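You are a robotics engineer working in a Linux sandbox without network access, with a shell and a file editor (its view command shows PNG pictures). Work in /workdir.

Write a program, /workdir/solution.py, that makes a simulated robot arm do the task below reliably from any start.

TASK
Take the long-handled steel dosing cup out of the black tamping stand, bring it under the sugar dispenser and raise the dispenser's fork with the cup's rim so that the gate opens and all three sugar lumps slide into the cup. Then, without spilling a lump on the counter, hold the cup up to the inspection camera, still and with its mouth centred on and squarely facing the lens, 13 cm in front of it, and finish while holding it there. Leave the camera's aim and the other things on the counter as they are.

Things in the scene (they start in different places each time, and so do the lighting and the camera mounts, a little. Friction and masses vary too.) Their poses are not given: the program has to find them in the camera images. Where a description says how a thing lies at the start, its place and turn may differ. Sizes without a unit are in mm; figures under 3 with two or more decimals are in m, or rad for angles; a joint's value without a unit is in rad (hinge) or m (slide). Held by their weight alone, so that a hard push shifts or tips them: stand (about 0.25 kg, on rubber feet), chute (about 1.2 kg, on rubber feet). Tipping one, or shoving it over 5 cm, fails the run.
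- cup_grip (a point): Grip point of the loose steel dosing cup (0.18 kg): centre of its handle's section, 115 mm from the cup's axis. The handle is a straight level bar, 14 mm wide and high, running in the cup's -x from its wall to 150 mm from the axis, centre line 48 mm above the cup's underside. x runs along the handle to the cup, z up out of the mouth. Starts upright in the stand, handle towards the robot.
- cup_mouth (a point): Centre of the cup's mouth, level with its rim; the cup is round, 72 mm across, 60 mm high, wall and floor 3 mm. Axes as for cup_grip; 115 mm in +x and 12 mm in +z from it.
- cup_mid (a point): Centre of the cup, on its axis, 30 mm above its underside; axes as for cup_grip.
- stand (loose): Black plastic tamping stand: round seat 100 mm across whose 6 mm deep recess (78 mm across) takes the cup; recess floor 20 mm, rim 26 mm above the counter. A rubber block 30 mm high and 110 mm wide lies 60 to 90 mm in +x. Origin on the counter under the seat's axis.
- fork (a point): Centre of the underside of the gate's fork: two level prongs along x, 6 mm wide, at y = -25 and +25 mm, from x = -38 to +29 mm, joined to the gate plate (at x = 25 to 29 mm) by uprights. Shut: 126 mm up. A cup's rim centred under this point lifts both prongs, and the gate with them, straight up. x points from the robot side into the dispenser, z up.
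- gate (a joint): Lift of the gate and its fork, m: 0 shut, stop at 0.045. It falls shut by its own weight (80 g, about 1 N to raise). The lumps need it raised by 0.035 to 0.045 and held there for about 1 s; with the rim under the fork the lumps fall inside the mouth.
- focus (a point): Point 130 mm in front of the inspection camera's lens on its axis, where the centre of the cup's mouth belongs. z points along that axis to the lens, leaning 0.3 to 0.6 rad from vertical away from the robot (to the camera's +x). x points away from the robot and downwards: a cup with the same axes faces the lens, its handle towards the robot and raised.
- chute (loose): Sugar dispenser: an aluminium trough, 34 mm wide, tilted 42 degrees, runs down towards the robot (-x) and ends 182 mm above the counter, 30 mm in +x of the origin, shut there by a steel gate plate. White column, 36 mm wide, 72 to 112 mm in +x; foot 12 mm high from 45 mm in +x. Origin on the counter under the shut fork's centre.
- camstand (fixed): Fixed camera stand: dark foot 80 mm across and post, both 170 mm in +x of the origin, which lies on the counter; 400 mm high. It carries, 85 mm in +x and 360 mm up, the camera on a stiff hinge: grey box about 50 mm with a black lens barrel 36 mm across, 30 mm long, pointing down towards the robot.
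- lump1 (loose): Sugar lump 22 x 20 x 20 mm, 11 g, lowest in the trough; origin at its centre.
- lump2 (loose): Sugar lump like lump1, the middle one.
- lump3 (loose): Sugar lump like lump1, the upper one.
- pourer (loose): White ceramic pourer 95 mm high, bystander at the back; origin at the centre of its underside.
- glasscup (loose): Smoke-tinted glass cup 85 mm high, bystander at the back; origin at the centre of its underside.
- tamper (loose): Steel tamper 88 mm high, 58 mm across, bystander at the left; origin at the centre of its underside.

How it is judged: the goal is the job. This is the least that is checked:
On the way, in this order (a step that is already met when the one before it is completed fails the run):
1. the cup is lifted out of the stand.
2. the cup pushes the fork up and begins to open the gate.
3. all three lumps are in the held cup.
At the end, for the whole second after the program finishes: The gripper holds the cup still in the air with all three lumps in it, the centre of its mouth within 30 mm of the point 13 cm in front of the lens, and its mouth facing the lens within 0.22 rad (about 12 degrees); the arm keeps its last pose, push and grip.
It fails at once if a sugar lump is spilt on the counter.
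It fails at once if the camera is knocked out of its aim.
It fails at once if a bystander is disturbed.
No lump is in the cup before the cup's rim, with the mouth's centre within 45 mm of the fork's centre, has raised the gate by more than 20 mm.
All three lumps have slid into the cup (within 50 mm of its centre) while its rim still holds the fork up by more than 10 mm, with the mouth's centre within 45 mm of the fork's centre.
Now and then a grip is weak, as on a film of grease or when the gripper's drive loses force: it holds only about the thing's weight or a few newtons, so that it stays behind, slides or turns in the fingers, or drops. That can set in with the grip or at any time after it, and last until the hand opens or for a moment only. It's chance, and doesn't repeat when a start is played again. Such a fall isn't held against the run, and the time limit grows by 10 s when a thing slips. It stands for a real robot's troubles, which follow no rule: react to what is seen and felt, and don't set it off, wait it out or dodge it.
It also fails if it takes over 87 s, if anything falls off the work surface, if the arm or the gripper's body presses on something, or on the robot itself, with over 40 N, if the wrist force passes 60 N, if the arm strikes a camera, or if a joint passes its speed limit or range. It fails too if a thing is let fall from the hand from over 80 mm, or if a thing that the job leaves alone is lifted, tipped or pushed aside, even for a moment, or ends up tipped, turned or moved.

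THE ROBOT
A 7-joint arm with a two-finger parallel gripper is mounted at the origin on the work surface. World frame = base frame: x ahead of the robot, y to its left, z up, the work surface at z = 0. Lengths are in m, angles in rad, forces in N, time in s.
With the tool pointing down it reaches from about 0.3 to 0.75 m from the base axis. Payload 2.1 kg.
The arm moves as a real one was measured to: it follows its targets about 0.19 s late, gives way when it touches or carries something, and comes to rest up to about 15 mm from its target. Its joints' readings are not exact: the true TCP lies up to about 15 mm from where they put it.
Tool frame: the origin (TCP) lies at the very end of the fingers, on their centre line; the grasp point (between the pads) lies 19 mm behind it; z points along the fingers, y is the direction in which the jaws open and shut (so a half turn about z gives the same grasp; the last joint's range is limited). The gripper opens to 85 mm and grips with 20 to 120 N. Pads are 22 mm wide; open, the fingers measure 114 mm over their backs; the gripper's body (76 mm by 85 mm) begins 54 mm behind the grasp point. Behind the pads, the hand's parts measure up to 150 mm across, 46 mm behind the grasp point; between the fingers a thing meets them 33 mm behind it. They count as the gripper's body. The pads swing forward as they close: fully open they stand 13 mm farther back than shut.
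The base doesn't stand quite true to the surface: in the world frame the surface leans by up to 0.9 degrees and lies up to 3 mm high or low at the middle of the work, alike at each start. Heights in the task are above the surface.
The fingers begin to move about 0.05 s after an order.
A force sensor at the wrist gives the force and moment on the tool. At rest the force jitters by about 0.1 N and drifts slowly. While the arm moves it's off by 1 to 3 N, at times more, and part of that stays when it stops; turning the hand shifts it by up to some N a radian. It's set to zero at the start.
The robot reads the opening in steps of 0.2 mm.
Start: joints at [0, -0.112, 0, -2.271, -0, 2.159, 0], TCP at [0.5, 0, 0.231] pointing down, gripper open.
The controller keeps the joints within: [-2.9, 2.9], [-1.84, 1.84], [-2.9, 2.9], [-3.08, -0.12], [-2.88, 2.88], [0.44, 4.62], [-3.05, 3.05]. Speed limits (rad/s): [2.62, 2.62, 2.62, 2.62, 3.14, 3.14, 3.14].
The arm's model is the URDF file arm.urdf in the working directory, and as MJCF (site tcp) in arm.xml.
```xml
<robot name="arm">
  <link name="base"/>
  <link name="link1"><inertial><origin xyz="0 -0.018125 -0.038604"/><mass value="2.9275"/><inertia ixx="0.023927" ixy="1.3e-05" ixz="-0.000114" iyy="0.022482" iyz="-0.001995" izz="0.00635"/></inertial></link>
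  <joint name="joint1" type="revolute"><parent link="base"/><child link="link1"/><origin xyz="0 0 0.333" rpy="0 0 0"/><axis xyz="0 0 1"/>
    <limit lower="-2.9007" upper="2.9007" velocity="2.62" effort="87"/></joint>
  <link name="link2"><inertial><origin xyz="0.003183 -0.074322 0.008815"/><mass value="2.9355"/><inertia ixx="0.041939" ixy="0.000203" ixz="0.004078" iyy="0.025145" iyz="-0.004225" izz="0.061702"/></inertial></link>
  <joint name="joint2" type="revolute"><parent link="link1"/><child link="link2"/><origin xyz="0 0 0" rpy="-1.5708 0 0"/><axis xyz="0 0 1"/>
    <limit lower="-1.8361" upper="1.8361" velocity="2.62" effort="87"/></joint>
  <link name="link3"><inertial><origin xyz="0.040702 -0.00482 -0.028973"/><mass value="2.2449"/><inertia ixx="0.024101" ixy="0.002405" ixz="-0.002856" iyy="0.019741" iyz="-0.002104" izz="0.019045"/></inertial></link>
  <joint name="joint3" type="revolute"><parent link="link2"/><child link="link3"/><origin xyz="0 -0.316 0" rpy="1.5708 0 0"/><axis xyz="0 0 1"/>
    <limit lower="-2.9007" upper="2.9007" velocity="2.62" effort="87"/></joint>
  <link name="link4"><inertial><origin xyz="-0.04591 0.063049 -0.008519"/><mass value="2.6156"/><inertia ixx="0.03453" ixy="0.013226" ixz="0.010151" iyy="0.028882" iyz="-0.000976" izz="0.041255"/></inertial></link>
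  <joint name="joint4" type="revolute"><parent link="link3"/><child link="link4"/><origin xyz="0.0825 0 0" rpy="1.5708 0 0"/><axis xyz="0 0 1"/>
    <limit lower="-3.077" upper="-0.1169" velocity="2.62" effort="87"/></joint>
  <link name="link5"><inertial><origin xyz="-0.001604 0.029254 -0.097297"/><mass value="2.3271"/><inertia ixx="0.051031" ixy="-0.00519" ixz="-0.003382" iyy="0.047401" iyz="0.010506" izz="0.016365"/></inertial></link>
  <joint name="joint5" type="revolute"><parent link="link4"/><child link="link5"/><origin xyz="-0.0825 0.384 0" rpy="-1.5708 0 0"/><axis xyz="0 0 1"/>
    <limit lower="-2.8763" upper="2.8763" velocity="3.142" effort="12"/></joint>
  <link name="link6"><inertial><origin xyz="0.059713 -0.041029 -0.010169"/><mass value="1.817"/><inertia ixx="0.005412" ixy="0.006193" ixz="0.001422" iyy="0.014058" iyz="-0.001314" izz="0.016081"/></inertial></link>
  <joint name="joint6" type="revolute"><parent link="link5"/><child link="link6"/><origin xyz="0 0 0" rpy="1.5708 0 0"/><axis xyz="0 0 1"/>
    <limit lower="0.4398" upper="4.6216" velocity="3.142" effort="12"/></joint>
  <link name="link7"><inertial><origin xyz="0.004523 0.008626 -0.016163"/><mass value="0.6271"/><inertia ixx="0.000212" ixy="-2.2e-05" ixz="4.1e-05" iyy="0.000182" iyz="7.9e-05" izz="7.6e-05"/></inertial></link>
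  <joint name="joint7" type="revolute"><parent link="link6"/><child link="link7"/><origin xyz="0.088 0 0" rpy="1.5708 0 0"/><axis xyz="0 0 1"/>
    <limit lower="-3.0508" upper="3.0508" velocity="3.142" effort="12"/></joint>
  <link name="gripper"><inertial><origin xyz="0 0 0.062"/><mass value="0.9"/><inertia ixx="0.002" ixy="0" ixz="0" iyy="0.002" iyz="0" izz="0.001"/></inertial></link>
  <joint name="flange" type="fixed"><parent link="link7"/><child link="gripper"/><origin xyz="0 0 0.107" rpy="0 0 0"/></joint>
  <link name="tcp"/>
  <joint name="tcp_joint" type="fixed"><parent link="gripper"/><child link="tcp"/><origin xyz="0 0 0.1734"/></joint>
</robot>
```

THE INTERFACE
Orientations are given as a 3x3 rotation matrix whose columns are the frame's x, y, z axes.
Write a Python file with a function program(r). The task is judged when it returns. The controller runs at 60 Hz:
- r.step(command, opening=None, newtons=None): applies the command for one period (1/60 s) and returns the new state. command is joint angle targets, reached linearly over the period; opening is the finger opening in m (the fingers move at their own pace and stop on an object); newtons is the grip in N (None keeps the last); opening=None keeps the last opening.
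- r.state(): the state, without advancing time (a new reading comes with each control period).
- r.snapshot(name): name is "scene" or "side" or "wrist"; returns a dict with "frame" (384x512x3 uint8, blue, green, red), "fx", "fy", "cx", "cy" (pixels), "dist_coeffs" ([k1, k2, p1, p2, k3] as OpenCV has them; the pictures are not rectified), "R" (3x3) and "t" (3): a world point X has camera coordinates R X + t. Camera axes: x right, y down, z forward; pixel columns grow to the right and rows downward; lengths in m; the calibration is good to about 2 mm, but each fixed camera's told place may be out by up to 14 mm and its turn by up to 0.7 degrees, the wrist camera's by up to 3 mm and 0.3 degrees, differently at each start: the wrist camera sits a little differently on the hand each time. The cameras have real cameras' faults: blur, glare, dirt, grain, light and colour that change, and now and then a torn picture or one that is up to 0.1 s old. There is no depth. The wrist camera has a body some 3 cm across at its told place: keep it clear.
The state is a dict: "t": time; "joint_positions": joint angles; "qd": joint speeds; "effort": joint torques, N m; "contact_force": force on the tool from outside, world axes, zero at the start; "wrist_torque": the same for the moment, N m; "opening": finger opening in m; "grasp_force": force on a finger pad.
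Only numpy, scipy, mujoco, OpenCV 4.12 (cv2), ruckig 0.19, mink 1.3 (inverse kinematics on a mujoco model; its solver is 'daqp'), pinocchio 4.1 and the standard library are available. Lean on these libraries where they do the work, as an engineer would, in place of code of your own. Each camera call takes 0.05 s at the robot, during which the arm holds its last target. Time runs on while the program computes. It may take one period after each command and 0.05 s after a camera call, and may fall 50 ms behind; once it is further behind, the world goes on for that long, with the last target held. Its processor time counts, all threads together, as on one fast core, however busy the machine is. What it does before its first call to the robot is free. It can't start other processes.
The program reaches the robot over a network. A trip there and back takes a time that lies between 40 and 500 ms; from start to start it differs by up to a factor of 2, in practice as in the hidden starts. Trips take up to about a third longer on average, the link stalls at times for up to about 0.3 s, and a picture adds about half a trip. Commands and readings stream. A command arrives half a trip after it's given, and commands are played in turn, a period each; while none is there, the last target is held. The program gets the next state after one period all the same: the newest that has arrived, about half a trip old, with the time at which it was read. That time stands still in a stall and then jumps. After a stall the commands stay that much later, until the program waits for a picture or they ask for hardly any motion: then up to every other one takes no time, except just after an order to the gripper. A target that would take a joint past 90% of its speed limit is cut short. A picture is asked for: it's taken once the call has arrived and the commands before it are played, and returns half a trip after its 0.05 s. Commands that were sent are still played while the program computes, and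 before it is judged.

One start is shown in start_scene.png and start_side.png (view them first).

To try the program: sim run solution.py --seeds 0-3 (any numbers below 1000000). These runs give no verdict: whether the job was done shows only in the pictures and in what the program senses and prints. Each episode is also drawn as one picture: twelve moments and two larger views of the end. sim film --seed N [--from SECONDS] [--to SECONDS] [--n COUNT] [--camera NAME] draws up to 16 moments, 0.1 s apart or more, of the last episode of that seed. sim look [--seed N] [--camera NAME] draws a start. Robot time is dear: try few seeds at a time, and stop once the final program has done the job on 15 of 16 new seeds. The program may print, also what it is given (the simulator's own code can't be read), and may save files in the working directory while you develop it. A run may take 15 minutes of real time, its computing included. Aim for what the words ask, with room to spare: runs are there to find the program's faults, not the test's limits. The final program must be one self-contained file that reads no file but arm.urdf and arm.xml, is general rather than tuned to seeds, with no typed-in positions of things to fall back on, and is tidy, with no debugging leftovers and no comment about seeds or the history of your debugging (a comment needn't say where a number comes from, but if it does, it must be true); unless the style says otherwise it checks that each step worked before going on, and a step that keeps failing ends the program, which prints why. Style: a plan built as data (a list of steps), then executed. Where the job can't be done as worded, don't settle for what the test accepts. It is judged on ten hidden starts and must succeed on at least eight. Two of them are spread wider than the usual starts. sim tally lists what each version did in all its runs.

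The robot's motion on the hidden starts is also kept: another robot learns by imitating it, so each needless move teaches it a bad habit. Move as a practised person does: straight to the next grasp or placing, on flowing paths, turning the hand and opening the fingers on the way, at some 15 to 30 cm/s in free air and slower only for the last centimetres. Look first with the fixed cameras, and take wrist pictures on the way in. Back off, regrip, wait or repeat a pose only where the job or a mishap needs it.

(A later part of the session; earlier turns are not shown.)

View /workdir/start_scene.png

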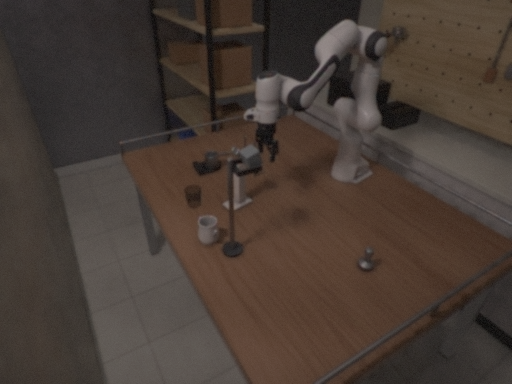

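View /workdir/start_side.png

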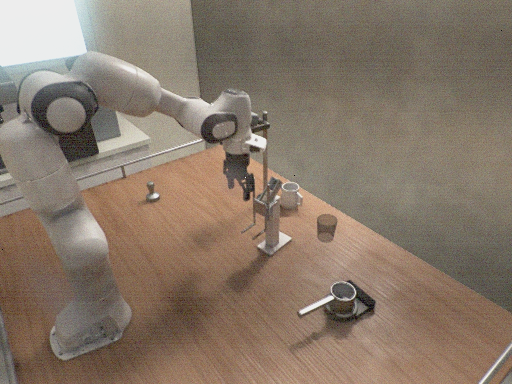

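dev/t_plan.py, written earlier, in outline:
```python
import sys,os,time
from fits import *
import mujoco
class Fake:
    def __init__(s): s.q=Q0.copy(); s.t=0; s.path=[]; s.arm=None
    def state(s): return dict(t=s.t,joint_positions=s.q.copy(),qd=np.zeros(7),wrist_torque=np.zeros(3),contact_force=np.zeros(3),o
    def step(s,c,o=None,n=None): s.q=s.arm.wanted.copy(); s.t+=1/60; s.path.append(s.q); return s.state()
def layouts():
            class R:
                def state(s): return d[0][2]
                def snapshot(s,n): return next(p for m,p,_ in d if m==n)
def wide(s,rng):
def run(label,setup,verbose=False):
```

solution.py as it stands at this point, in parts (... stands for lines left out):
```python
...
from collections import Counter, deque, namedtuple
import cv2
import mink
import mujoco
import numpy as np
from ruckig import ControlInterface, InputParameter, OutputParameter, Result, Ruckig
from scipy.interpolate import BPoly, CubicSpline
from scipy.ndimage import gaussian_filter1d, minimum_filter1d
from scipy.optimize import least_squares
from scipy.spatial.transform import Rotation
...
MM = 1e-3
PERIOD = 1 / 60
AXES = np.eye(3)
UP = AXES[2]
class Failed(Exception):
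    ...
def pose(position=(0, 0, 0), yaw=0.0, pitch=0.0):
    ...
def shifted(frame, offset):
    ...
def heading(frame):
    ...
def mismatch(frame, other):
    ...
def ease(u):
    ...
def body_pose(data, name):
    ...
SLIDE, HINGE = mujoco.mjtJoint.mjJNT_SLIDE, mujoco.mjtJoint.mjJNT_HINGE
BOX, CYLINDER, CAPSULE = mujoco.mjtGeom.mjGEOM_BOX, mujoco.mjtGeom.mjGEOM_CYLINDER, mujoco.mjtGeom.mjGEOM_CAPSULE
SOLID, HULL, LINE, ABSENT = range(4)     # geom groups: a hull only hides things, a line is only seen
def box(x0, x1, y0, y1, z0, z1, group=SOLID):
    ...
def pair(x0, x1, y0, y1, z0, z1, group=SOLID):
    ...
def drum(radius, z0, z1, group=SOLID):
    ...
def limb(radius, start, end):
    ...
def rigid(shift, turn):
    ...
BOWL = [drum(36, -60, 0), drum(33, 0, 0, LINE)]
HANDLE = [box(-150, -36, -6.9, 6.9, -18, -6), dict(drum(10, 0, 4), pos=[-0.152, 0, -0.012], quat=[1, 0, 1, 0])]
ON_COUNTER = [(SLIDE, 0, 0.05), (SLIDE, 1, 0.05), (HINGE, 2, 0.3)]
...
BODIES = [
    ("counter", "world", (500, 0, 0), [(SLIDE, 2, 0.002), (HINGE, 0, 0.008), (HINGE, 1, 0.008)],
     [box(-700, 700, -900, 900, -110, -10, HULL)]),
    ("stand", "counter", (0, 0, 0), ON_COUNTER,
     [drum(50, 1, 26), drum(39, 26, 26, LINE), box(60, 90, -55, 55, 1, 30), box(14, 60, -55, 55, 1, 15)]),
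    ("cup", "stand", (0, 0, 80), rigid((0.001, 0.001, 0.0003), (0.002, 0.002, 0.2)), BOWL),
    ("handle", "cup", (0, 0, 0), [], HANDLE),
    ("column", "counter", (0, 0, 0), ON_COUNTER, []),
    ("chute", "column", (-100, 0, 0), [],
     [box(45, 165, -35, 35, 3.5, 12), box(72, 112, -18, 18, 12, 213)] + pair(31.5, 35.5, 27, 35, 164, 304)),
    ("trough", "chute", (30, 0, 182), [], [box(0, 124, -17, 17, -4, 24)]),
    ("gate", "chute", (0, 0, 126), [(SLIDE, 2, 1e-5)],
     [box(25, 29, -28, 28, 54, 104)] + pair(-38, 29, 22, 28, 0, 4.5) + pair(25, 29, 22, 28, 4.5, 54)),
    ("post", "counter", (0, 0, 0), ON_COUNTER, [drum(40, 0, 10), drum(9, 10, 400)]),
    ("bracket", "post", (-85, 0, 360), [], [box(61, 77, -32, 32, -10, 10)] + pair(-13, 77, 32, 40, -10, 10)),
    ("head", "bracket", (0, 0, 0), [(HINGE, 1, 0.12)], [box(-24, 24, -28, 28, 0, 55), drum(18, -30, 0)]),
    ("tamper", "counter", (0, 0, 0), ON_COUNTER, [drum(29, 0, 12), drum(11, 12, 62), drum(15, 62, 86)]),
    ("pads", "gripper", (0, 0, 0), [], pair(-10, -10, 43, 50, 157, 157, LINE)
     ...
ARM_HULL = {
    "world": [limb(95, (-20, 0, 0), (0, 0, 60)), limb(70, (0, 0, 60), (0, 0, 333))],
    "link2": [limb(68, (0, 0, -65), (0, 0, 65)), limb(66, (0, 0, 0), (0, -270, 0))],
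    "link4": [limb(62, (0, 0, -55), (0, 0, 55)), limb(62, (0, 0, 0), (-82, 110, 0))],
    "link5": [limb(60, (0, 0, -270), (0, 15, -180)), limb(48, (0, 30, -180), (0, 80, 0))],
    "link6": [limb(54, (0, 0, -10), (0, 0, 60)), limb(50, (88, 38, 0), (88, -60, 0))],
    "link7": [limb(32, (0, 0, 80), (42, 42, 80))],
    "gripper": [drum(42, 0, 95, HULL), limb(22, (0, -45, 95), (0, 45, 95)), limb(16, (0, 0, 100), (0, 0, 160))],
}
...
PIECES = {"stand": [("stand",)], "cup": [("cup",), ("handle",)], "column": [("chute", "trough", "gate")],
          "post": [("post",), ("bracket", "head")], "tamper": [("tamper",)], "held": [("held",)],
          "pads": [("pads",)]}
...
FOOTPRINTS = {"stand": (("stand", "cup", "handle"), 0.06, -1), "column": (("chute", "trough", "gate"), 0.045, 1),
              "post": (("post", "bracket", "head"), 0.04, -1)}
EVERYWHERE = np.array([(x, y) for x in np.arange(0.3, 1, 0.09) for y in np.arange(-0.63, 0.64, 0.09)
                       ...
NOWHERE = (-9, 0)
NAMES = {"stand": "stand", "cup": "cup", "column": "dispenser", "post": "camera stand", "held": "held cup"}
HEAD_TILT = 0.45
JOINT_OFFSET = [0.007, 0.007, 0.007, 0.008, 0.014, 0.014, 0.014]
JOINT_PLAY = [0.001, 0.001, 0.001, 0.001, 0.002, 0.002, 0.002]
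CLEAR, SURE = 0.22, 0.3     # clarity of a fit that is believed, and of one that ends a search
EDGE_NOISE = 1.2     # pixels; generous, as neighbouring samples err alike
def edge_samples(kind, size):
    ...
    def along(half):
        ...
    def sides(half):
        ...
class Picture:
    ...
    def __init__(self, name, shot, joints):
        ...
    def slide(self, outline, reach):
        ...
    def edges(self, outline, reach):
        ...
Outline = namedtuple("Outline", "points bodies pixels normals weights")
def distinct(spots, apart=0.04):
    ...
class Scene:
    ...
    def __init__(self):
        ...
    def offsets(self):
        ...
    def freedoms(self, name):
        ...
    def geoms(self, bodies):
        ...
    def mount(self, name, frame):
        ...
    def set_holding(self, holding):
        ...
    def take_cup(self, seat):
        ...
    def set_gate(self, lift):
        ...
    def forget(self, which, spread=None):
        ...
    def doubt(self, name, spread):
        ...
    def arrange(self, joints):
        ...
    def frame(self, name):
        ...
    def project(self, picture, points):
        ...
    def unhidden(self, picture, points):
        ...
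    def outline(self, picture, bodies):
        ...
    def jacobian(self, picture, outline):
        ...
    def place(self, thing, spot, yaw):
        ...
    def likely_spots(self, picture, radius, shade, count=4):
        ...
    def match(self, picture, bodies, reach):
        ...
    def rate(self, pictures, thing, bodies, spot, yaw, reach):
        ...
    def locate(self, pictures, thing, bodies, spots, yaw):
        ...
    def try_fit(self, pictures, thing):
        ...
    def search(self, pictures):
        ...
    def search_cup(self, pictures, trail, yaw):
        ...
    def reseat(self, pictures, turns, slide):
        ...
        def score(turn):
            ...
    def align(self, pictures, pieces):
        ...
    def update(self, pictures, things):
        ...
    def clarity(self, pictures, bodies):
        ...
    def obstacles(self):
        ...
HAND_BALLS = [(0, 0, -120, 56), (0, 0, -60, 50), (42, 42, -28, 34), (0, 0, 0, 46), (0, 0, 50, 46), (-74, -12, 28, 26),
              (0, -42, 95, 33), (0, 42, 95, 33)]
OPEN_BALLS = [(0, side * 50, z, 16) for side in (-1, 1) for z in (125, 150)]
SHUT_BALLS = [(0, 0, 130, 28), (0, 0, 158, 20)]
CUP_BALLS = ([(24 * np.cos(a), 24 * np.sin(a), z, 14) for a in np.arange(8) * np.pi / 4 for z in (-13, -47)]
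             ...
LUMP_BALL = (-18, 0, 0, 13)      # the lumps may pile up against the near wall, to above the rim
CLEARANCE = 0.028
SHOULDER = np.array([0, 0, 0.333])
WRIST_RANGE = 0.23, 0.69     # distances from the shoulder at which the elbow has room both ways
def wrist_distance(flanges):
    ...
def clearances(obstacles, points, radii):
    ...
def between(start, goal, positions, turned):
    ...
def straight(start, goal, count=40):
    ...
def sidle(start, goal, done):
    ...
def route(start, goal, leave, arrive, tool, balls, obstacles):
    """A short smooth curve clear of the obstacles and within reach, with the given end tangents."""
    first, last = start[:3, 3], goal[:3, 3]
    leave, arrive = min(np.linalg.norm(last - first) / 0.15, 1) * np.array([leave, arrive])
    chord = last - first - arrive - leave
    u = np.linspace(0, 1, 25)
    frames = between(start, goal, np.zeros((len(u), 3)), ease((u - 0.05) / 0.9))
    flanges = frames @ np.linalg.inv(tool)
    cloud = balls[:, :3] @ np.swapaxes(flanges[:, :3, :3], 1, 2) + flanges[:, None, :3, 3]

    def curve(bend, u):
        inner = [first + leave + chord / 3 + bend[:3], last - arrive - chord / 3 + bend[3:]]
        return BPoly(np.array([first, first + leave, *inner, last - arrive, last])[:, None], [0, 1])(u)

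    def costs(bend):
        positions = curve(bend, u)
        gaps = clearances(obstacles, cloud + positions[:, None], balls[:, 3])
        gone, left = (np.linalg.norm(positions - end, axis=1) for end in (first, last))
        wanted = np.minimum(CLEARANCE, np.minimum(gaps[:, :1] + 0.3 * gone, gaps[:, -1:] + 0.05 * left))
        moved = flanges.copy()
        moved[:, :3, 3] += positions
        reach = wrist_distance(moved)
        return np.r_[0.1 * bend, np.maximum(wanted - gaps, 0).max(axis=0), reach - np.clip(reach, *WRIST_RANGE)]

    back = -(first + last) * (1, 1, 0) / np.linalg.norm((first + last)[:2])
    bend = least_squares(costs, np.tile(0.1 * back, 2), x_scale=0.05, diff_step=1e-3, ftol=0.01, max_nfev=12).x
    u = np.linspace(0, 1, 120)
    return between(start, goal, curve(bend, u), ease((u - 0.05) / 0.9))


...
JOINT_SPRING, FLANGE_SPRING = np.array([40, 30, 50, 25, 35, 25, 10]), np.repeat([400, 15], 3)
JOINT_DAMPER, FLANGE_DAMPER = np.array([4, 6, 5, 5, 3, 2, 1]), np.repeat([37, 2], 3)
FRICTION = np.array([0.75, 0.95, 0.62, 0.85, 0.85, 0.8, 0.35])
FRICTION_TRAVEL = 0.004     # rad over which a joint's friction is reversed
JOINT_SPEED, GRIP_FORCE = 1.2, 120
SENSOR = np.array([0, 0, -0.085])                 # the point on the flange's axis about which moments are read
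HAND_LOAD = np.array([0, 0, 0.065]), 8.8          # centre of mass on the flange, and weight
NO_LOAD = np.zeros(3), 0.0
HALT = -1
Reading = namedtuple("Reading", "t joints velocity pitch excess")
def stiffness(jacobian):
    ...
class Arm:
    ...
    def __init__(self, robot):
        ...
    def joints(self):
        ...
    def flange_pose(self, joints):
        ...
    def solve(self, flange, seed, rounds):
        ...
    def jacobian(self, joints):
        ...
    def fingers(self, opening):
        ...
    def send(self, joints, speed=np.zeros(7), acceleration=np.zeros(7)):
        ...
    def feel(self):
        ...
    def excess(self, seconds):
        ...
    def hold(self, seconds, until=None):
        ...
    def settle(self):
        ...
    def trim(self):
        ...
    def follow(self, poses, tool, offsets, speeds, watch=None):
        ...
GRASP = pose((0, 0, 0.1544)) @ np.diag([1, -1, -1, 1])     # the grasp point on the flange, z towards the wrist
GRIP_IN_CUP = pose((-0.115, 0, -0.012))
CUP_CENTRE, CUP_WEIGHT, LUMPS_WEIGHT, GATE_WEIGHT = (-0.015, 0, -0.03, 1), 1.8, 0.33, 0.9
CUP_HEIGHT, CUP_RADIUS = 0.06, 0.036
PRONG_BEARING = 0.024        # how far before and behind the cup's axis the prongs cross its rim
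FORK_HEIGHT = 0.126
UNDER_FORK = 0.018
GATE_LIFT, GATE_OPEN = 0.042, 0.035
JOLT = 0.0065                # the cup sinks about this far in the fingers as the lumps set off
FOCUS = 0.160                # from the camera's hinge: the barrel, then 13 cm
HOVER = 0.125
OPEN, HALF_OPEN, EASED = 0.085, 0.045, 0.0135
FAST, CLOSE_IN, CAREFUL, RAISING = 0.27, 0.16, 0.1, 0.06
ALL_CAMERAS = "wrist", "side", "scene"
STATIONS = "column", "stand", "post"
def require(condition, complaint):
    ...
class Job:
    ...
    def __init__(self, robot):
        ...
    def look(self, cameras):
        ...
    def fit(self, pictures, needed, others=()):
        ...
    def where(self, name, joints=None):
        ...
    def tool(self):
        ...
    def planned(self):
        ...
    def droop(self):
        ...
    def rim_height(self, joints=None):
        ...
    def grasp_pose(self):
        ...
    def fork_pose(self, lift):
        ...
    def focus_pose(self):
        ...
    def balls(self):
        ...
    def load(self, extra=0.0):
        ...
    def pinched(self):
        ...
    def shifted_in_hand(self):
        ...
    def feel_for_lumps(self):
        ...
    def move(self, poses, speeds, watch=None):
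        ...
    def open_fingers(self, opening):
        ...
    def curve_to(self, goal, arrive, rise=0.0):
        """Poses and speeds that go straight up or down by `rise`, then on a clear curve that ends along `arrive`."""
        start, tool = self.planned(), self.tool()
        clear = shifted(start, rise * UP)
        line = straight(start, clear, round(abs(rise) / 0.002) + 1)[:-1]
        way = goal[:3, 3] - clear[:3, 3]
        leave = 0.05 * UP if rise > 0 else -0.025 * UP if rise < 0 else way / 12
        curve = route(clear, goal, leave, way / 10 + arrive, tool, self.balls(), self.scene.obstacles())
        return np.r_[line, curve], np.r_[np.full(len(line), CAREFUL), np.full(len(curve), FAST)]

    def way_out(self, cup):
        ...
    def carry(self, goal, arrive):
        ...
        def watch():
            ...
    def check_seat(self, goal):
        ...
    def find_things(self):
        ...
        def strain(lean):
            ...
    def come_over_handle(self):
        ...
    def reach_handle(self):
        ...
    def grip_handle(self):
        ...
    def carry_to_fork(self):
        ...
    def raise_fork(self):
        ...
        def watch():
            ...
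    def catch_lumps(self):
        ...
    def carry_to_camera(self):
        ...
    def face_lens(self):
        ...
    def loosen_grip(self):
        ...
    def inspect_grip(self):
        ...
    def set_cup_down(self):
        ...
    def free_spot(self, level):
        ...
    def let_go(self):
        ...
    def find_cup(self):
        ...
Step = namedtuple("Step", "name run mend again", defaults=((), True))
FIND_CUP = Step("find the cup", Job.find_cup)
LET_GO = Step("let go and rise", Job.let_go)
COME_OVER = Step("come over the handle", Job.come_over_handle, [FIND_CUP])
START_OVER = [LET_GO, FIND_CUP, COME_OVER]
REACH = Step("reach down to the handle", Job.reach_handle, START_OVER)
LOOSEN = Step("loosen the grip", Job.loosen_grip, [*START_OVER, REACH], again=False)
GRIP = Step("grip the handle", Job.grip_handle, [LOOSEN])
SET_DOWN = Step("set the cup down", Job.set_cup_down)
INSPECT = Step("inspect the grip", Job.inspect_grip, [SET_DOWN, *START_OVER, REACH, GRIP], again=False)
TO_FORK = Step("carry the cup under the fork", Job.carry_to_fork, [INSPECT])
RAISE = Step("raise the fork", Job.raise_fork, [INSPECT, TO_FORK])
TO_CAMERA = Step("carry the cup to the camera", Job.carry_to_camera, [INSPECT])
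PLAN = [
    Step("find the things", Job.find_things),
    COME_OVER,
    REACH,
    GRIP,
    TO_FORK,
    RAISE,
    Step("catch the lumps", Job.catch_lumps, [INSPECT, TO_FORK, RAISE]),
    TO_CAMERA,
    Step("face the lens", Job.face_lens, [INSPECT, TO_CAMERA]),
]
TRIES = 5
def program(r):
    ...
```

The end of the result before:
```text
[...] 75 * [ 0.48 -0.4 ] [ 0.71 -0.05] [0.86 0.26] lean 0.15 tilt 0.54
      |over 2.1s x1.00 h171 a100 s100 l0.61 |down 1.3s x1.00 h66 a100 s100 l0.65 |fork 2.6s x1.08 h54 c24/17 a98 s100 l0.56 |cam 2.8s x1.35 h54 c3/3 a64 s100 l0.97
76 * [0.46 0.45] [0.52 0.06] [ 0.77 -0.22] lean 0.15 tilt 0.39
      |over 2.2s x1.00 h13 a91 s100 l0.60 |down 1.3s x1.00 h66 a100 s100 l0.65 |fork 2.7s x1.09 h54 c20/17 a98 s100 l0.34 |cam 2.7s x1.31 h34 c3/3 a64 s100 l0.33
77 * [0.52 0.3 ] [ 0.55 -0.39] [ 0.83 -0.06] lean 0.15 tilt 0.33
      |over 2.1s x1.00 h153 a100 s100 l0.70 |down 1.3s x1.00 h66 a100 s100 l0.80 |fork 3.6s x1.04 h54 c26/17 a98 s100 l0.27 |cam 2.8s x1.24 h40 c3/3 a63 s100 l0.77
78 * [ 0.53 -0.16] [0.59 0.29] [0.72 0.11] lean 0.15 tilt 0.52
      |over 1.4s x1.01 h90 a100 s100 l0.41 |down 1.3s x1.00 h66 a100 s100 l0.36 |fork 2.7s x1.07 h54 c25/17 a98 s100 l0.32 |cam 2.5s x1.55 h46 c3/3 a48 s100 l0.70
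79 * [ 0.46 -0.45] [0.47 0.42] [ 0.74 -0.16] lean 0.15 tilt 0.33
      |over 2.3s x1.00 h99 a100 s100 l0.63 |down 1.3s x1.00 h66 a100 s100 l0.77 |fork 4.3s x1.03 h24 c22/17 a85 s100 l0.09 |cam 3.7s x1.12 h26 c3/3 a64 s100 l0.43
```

```bash
cd /workdir && cat > dev/t_first.py <<'E'
from t_plan import *
# finer hand: boxes in the flange frame, sampled as points
def boxpts(x,y,z,n=.006):
    g=np.stack(np.meshgrid(*[np.linspace(a,b,max(2,int((b-a)/n/1000)+1)) for a,b in(x,y,z)]),-1).reshape(-1,3); lo,hi=g.min(0),g.max(0); return g[((g==lo)|(g==hi)).any(1)]/1000
H=np.vstack([boxpts((-38,38),(-42,42),(40,100))]+[boxpts((-11,11),sorted((s*42,s*57)),(125,160)) for s in(-1,1)]+[boxpts((-19,19),sorted((s*30,s*75)),(85,125)) for s in(-1,1)]+[boxpts((-19,19),(-30,30),(100,121))])
B=np.r_[np.c_[H,np.zeros(len(H))],np.array(S.HAND_BALLS[:6])/1000]
def first(label,setup):
    r=Fake(); j=S.Job(r); r.arm=j.arm; s=j.scene; setup(s); j.look=lambda c:[None]*3; j.fit=lambda *a:None; s.search=lambda p:None; s.update=lambda *a:None; j.arm.feel=lambda:j.arm.readings.append(S.Reading(r.t,r.q,np.zeros(6),0,0))
    j.find_things()
    def gap(q):
        F=j.where('gripper',q); return S.clearances(s.obstacles(),(B[:,:3]@F[:3,:3].T+F[:3,3])[None],B[:,3]).min()
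    g0=gap(Q0)
    if g0<0.002 or g0>.06: return
    t0=time.process_time(); j.curve_to(S.shifted(j.grasp_pose(),S.HOVER*S.UP),-.015*S.UP); dt=time.process_time()-t0
    j.come_over_handle(); g=np.array([gap(q) for q in r.path[::2]]); pos=np.array([fk(q)[0] for q in r.path])
    print(label,'*' if g.min()<min(g0,.02)-.002 else ' ',*[j.where(b)[:2,3].round(2) for b in('cup','chute','post')],f'start {g0*1e3:.0f} min {g.min()*1e3:.0f} time {r.t:.1f} x{np.linalg.norm(np.diff(pos,axis=0),axis=1).sum()/np.linalg.norm(pos[-1]-pos[0]):.2f} cpu {dt:.2f}',flush=True)
for i,mean in enumerate(layouts()): first(f'real {i}',lambda s:s.mean.__setitem__(slice(None),mean))
for i in range(200): first(f'wide {i}',lambda s:wide(s,np.random.default_rng(i)))
E
export OMP_NUM_THREADS=1 OPENBLAS_NUM_THREADS=1; python dev/t_first.py
```

```text
real 0   [ 0.55 -0.25] [ 0.56 -0.  ] [0.72 0.27] start 39 min 39 time 1.6 x1.01 cpu 0.01
real 15   [0.51 0.38] [ 0.59 -0.21] [0.67 0.07] start 18 min 18 time 2.3 x1.01 cpu 0.02
real 17   [0.56 0.24] [ 0.65 -0.28] [ 0.68 -0.04] start 27 min 27 time 1.6 x1.01 cpu 0.02
real 18   [0.49 0.2 ] [ 0.52 -0.38] [ 0.71 -0.09] start 53 min 53 time 1.6 x1.01 cpu 0.01
real 21   [ 0.52 -0.26] [0.52 0.23] [0.67 0.07] start 24 min 24 time 1.6 x1.01 cpu 0.01
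real 24   [0.55 0.25] [ 0.56 -0.06] [ 0.76 -0.33] start 53 min 53 time 1.7 x1.00 cpu 0.01
real 25   [ 0.52 -0.39] [ 0.56 -0.09] [0.69 0.22] start 43 min 43 time 2.1 x1.00 cpu 0.01
real 34   [0.49 0.21] [ 0.54 -0.3 ] [ 0.7  -0.08] start 37 min 37 time 1.5 x1.01 cpu 0.01
real 37   [0.54 0.36] [ 0.56 -0.09] [ 0.67 -0.26] start 57 min 57 time 2.0 x1.00 cpu 0.01
real 38   [0.5  0.22] [ 0.49 -0.25] [ 0.71 -0.12] start 57 min 57 time 1.6 x1.01 cpu 0.01
real 42   [0.59 0.34] [ 0.51 -0.1 ] [ 0.7  -0.23] start 14 min 14 time 1.9 x1.00 cpu 0.01
real 50   [ 0.58 -0.28] [0.56 0.09] [0.78 0.34] start 58 min 58 time 1.9 x1.00 cpu 0.01
real 51   [0.54 0.18] [ 0.49 -0.32] [ 0.7  -0.11] start 51 min 51 time 1.5 x1.01 cpu 0.01
real 55   [ 0.47 -0.39] [0.59 0.25] [ 0.68 -0.06] start 23 min 23 time 2.2 x1.00 cpu 0.02
real 57   [0.54 0.24] [ 0.52 -0.22] [ 0.69 -0.08] start 33 min 33 time 1.7 x1.00 cpu 0.01
wide 3   [ 0.62 -0.29] [0.7  0.26] [0.69 0.03] start 41 min 41 time 1.8 x1.00 cpu 0.01
wide 4 * [ 0.69 -0.31] [ 0.54 -0.02] [0.87 0.38] start 27 min 18 time 2.2 x1.03 cpu 0.02
wide 8   [0.64 0.2 ] [ 0.55 -0.11] [ 0.69 -0.4 ] start 50 min 50 time 1.4 x1.01 cpu 0.01
wide 20 * [ 0.54 -0.31] [ 0.46 -0.13] [0.65 0.29] start 11 min 7 time 2.8 x1.20 cpu 0.04
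wide 21   [0.51 0.33] [ 0.57 -0.02] [ 0.82 -0.47] start 59 min 59 time 1.9 x1.00 cpu 0.01
wide 33   [0.63 0.15] [ 0.66 -0.35] [ 0.63 -0.16] start 54 min 54 time 1.3 x1.01 cpu 0.01
wide 37   [ 0.44 -0.33] [0.53 0.17] [0.63 0.37] start 50 min 50 time 2.2 x1.00 cpu 0.01
wide 40   [ 0.45 -0.43] [0.53 0.33] [ 0.67 -0.16] start 56 min 39 time 2.5 x1.00 cpu 0.01
wide 58   [0.65 0.34] [ 0.48 -0.14] [ 0.74 -0.41] start 34 min 34 time 2.2 x1.00 cpu 0.01
wide 60 * [ 0.49 -0.45] [0.62 0.18] [ 0.64 -0.1 ] start 7 min 4 time 2.5 x1.03 cpu 0.02
wide 61   [0.67 0.4 ] [0.58 0.06] [ 0.8  -0.42] start 48 min 40 time 2.4 x1.00 cpu 0.01
wide 62   [ 0.47 -0.46] [ 0.56 -0.1 ] [0.78 0.21] start 34 min 34 time 2.4 x1.00 cpu 0.01
wide 63   [0.49 0.45] [ 0.49 -0.1 ] [ 0.72 -0.3 ] start 3 min 3 time 2.5 x1.00 cpu 0.01
wide 71   [0.45 0.37] [0.58 0.05] [ 0.67 -0.4 ] start 47 min 47 time 2.1 x1.00 cpu 0.01
wide 72   [0.62 0.11] [ 0.52 -0.09] [ 0.77 -0.43] start 36 min 36 time 1.7 x1.01 cpu 0.01
wide 80   [ 0.59 -0.46] [ 0.5  -0.16] [0.79 0.31] start 38 min 20 time 2.7 x1.04 cpu 0.02
wide 98   [0.53 0.13] [ 0.52 -0.07] [ 0.63 -0.44] start 14 min 14 time 1.4 x1.01 cpu 0.01
wide 113   [ 0.59 -0.33] [0.49 0.38] [0.7  0.02] start 44 min 44 time 1.9 x1.00 cpu 0.01
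wide 122   [0.65 0.17] [ 0.58 -0.04] [ 0.82 -0.4 ] start 46 min 42 time 1.8 x1.01 cpu 0.01
wide 130   [0.63 0.14] [ 0.56 -0.07] [ 0.62 -0.33] start 45 min 44 time 1.3 x1.01 cpu 0.01
wide 137   [0.56 0.2 ] [ 0.57 -0.02] [ 0.77 -0.26] start 47 min 47 time 1.6 x1.01 cpu 0.01
wide 139   [0.54 0.33] [0.54 0.16] [ 0.62 -0.15] start 56 min 33 time 2.0 x1.00 cpu 0.01
wide 143   [0.66 0.28] [0.54 0.05] [ 0.65 -0.23] start 16 min 16 time 1.8 x1.01 cpu 0.04
wide 145   [ 0.66 -0.38] [0.62 0.41] [ 0.69 -0.1 ] start 44 min 26 time 2.3 x1.01 cpu 0.03
wide 151   [ 0.56 -0.35] [0.57 0.07] [0.62 0.34] start 60 min 60 time 2.2 x1.00 cpu 0.01
wide 157 * [ 0.67 -0.34] [ 0.45 -0.1 ] [0.81 0.22] start 5 min -2 time 2.7 x1.22 cpu 0.05
wide 160   [ 0.53 -0.35] [0.54 0.05] [0.62 0.33] start 27 min 27 time 2.0 x1.00 cpu 0.01
wide 165   [ 0.66 -0.24] [0.58 0.01] [0.66 0.38] start 46 min 46 time 1.7 x1.00 cpu 0.01
wide 179   [ 0.67 -0.32] [0.47 0.18] [ 0.64 -0.14] start 25 min 19 time 2.4 x1.11 cpu 0.03
wide 180   [ 0.48 -0.24] [0.58 0.02] [0.7  0.18] start 59 min 59 time 2.0 x1.00 cpu 0.01
wide 183   [ 0.66 -0.35] [0.45 0.15] [0.72 0.43] start 49 min 49 time 2.0 x1.00 cpu 0.01
wide 184 * [0.64 0.31] [0.5  0.13] [ 0.72 -0.23] start 10 min 7 time 2.3 x1.10 cpu 0.02
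wide 188   [0.55 0.39] [ 0.62 -0.26] [0.7  0.08] start 55 min 48 time 2.1 x1.00 cpu 0.01
wide 193   [0.54 0.18] [ 0.6  -0.33] [ 0.71 -0.07] start 54 min 54 time 1.4 x1.01 cpu 0.01
wide 194   [ 0.66 -0.32] [ 0.58 -0.03] [0.84 0.39] start 58 min 54 time 2.0 x1.00 cpu 0.01
wide 199   [ 0.49 -0.41] [0.44 0.11] [0.87 0.31] start 17 min 17 time 2.4 x1.00 cpu 0.01
```

```bash
cd /workdir && python - <<'E'
s=open('solution.py').read()
def rep(a,b,n=1):
    global s
    assert s.count(a)==n,(a,s.count(a)); s=s.replace(a,b)
rep('''    """A short smooth curve clear of the obstacles and within reach, with the given end tangents."""
    first, last = start[:3, 3], goal[:3, 3]
    leave, arrive = min(np.linalg.norm(last - first) / 0.15, 1) * np.array([leave, arrive])
    chord = last - first - arrive - leave
    u = np.linspace(0, 1, 25)
''','''    """A short smooth curve clear of the obstacles and within reach, with the given end tangents.

    Without a tangent to leave by, it sets off in whichever direction is best."""
    first, last = start[:3, 3], goal[:3, 3]
    scale = min(np.linalg.norm(last - first) / 0.15, 1)
    u = np.linspace(0, 1, 25)
''')
rep('''        inner = [first + leave + chord / 3 + bend[:3], last - arrive - chord / 3 + bend[3:]]
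        return BPoly(np.array([first, first + leave, *inner, last - arrive, last])[:, None], [0, 1])(u)
''','''        out = first + scale * ((last - first) / 12 + bend[6:] if leave is None else leave)
        into = last - scale * arrive
        inner = [(2 * out + into) / 3 + bend[:3], (out + 2 * into) / 3 + bend[3:6]]
        return BPoly(np.array([first, out, *inner, into, last])[:, None], [0, 1])(u)
''')
rep('''    bend = least_squares(costs, np.tile(0.1 * back, 2), x_scale=0.05, diff_step=1e-3, ftol=0.01, max_nfev=12).x
''','''    guess = np.r_[0.1 * back, 0.1 * back, 0.03 * (back + UP)]
    bend = least_squares(costs, guess, x_scale=0.05, diff_step=1e-3, ftol=0.01, max_nfev=12).x
''')
rep("if rise < 0 else way / 12","if rise < 0 else None")
open('solution.py','w').write(s)
s=open('dev/t_first.py').read().replace("g0<0.002 or g0>.06","g0<-0.004 or g0>.04")
open('dev/t_first.py','w').write(s)
E
export OMP_NUM_THREADS=1 OPENBLAS_NUM_THREADS=1; python dev/t_first.py
```

```text
real 0   [ 0.55 -0.25] [ 0.56 -0.  ] [0.72 0.27] start 39 min 39 time 1.6 x1.01 cpu 0.02
real 7   [ 0.54 -0.29] [0.49 0.01] [0.69 0.32] start -1 min -2 time 1.9 x1.02 cpu 0.05
real 15   [0.51 0.38] [ 0.59 -0.21] [0.67 0.07] start 18 min 18 time 2.4 x1.04 cpu 0.06
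real 17   [0.56 0.24] [ 0.65 -0.28] [ 0.68 -0.04] start 27 min 27 time 1.6 x1.01 cpu 0.03
real 21   [ 0.52 -0.26] [0.52 0.23] [0.67 0.07] start 24 min 24 time 1.6 x1.01 cpu 0.02
real 34   [0.49 0.21] [ 0.54 -0.3 ] [ 0.7  -0.08] start 37 min 37 time 1.5 x1.01 cpu 0.02
real 42   [0.59 0.34] [ 0.51 -0.1 ] [ 0.7  -0.23] start 14 min 14 time 1.9 x1.00 cpu 0.01
real 55   [ 0.47 -0.39] [0.59 0.25] [ 0.68 -0.06] start 23 min 23 time 2.2 x1.00 cpu 0.02
real 57   [0.54 0.24] [ 0.52 -0.22] [ 0.69 -0.08] start 33 min 33 time 1.7 x1.00 cpu 0.01
wide 4   [ 0.69 -0.31] [ 0.54 -0.02] [0.87 0.38] start 27 min 22 time 2.2 x1.02 cpu 0.04
wide 20   [ 0.54 -0.31] [ 0.46 -0.13] [0.65 0.29] start 11 min 11 time 2.6 x1.18 cpu 0.03
wide 36   [0.49 0.25] [0.52 0.05] [ 0.67 -0.15] start 1 min -0 time 1.7 x1.00 cpu 0.04
wide 38   [ 0.67 -0.39] [0.45 0.07] [0.84 0.33] start -1 min -2 time 2.1 x1.00 cpu 0.04
wide 39   [ 0.58 -0.29] [0.65 0.16] [ 0.66 -0.07] start -4 min -4 time 1.8 x1.02 cpu 0.03
wide 49   [0.6  0.31] [ 0.44 -0.04] [ 0.82 -0.26] start -2 min -2 time 2.3 x1.46 cpu 0.03
wide 58   [0.65 0.34] [ 0.48 -0.14] [ 0.74 -0.41] start 34 min 34 time 2.2 x1.00 cpu 0.01
wide 60   [ 0.49 -0.45] [0.62 0.18] [ 0.64 -0.1 ] start 7 min 7 time 2.5 x1.02 cpu 0.02
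wide 62   [ 0.47 -0.46] [ 0.56 -0.1 ] [0.78 0.21] start 34 min 34 time 2.4 x1.00 cpu 0.01
wide 63   [0.49 0.45] [ 0.49 -0.1 ] [ 0.72 -0.3 ] start 3 min 3 time 2.5 x1.00 cpu 0.01
wide 72   [0.62 0.11] [ 0.52 -0.09] [ 0.77 -0.43] start 36 min 36 time 1.7 x1.01 cpu 0.01
wide 73   [0.47 0.15] [ 0.49 -0.02] [ 0.82 -0.22] start -2 min -2 time 1.6 x1.01 cpu 0.04
wide 76   [0.46 0.45] [0.52 0.06] [ 0.77 -0.22] start 2 min 2 time 2.2 x1.00 cpu 0.03
wide 80   [ 0.59 -0.46] [ 0.5  -0.16] [0.79 0.31] start 38 min 22 time 2.7 x1.03 cpu 0.05
wide 83   [ 0.53 -0.45] [0.51 0.04] [0.85 0.21] start 1 min 1 time 2.4 x1.02 cpu 0.05
wide 89   [0.58 0.23] [ 0.47 -0.04] [ 0.86 -0.37] start -1 min -2 time 2.0 x1.20 cpu 0.03
wide 98   [0.53 0.13] [ 0.52 -0.07] [ 0.63 -0.44] start 14 min 14 time 1.4 x1.01 cpu 0.01
wide 109   [0.49 0.37] [ 0.48 -0.06] [ 0.75 -0.27] start -2 min -2 time 2.4 x1.10 cpu 0.04
wide 133   [ 0.59 -0.3 ] [ 0.5  -0.05] [0.83 0.31] start 1 min 0 time 2.1 x1.03 cpu 0.03
wide 143   [0.66 0.28] [0.54 0.05] [ 0.65 -0.23] start 16 min 16 time 1.8 x1.01 cpu 0.05
wide 150   [ 0.62 -0.2 ] [0.66 0.22] [0.65 0.06] start 2 min 2 time 1.4 x1.01 cpu 0.01
wide 157 * [ 0.67 -0.34] [ 0.45 -0.1 ] [0.81 0.22] start 5 min -1 time 2.6 x1.20 cpu 0.04
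wide 160   [ 0.53 -0.35] [0.54 0.05] [0.62 0.33] start 27 min 27 time 2.0 x1.00 cpu 0.01
wide 163   [ 0.51 -0.32] [ 0.5  -0.03] [0.77 0.34] start 1 min 0 time 2.0 x1.02 cpu 0.03
wide 166   [ 0.44 -0.31] [0.44 0.07] [0.75 0.43] start -1 min -2 time 2.2 x1.01 cpu 0.02
wide 177   [0.65 0.22] [0.49 0.03] [ 0.83 -0.29] start -2 min -2 time 1.9 x1.45 cpu 0.07
wide 179   [ 0.67 -0.32] [0.47 0.18] [ 0.64 -0.14] start 25 min 25 time 2.3 x1.11 cpu 0.03
wide 184   [0.64 0.31] [0.5  0.13] [ 0.72 -0.23] start 10 min 10 time 2.2 x1.10 cpu 0.04
wide 199   [ 0.49 -0.41] [0.44 0.11] [0.87 0.31] start 17 min 17 time 2.4 x1.00 cpu 0.02
```

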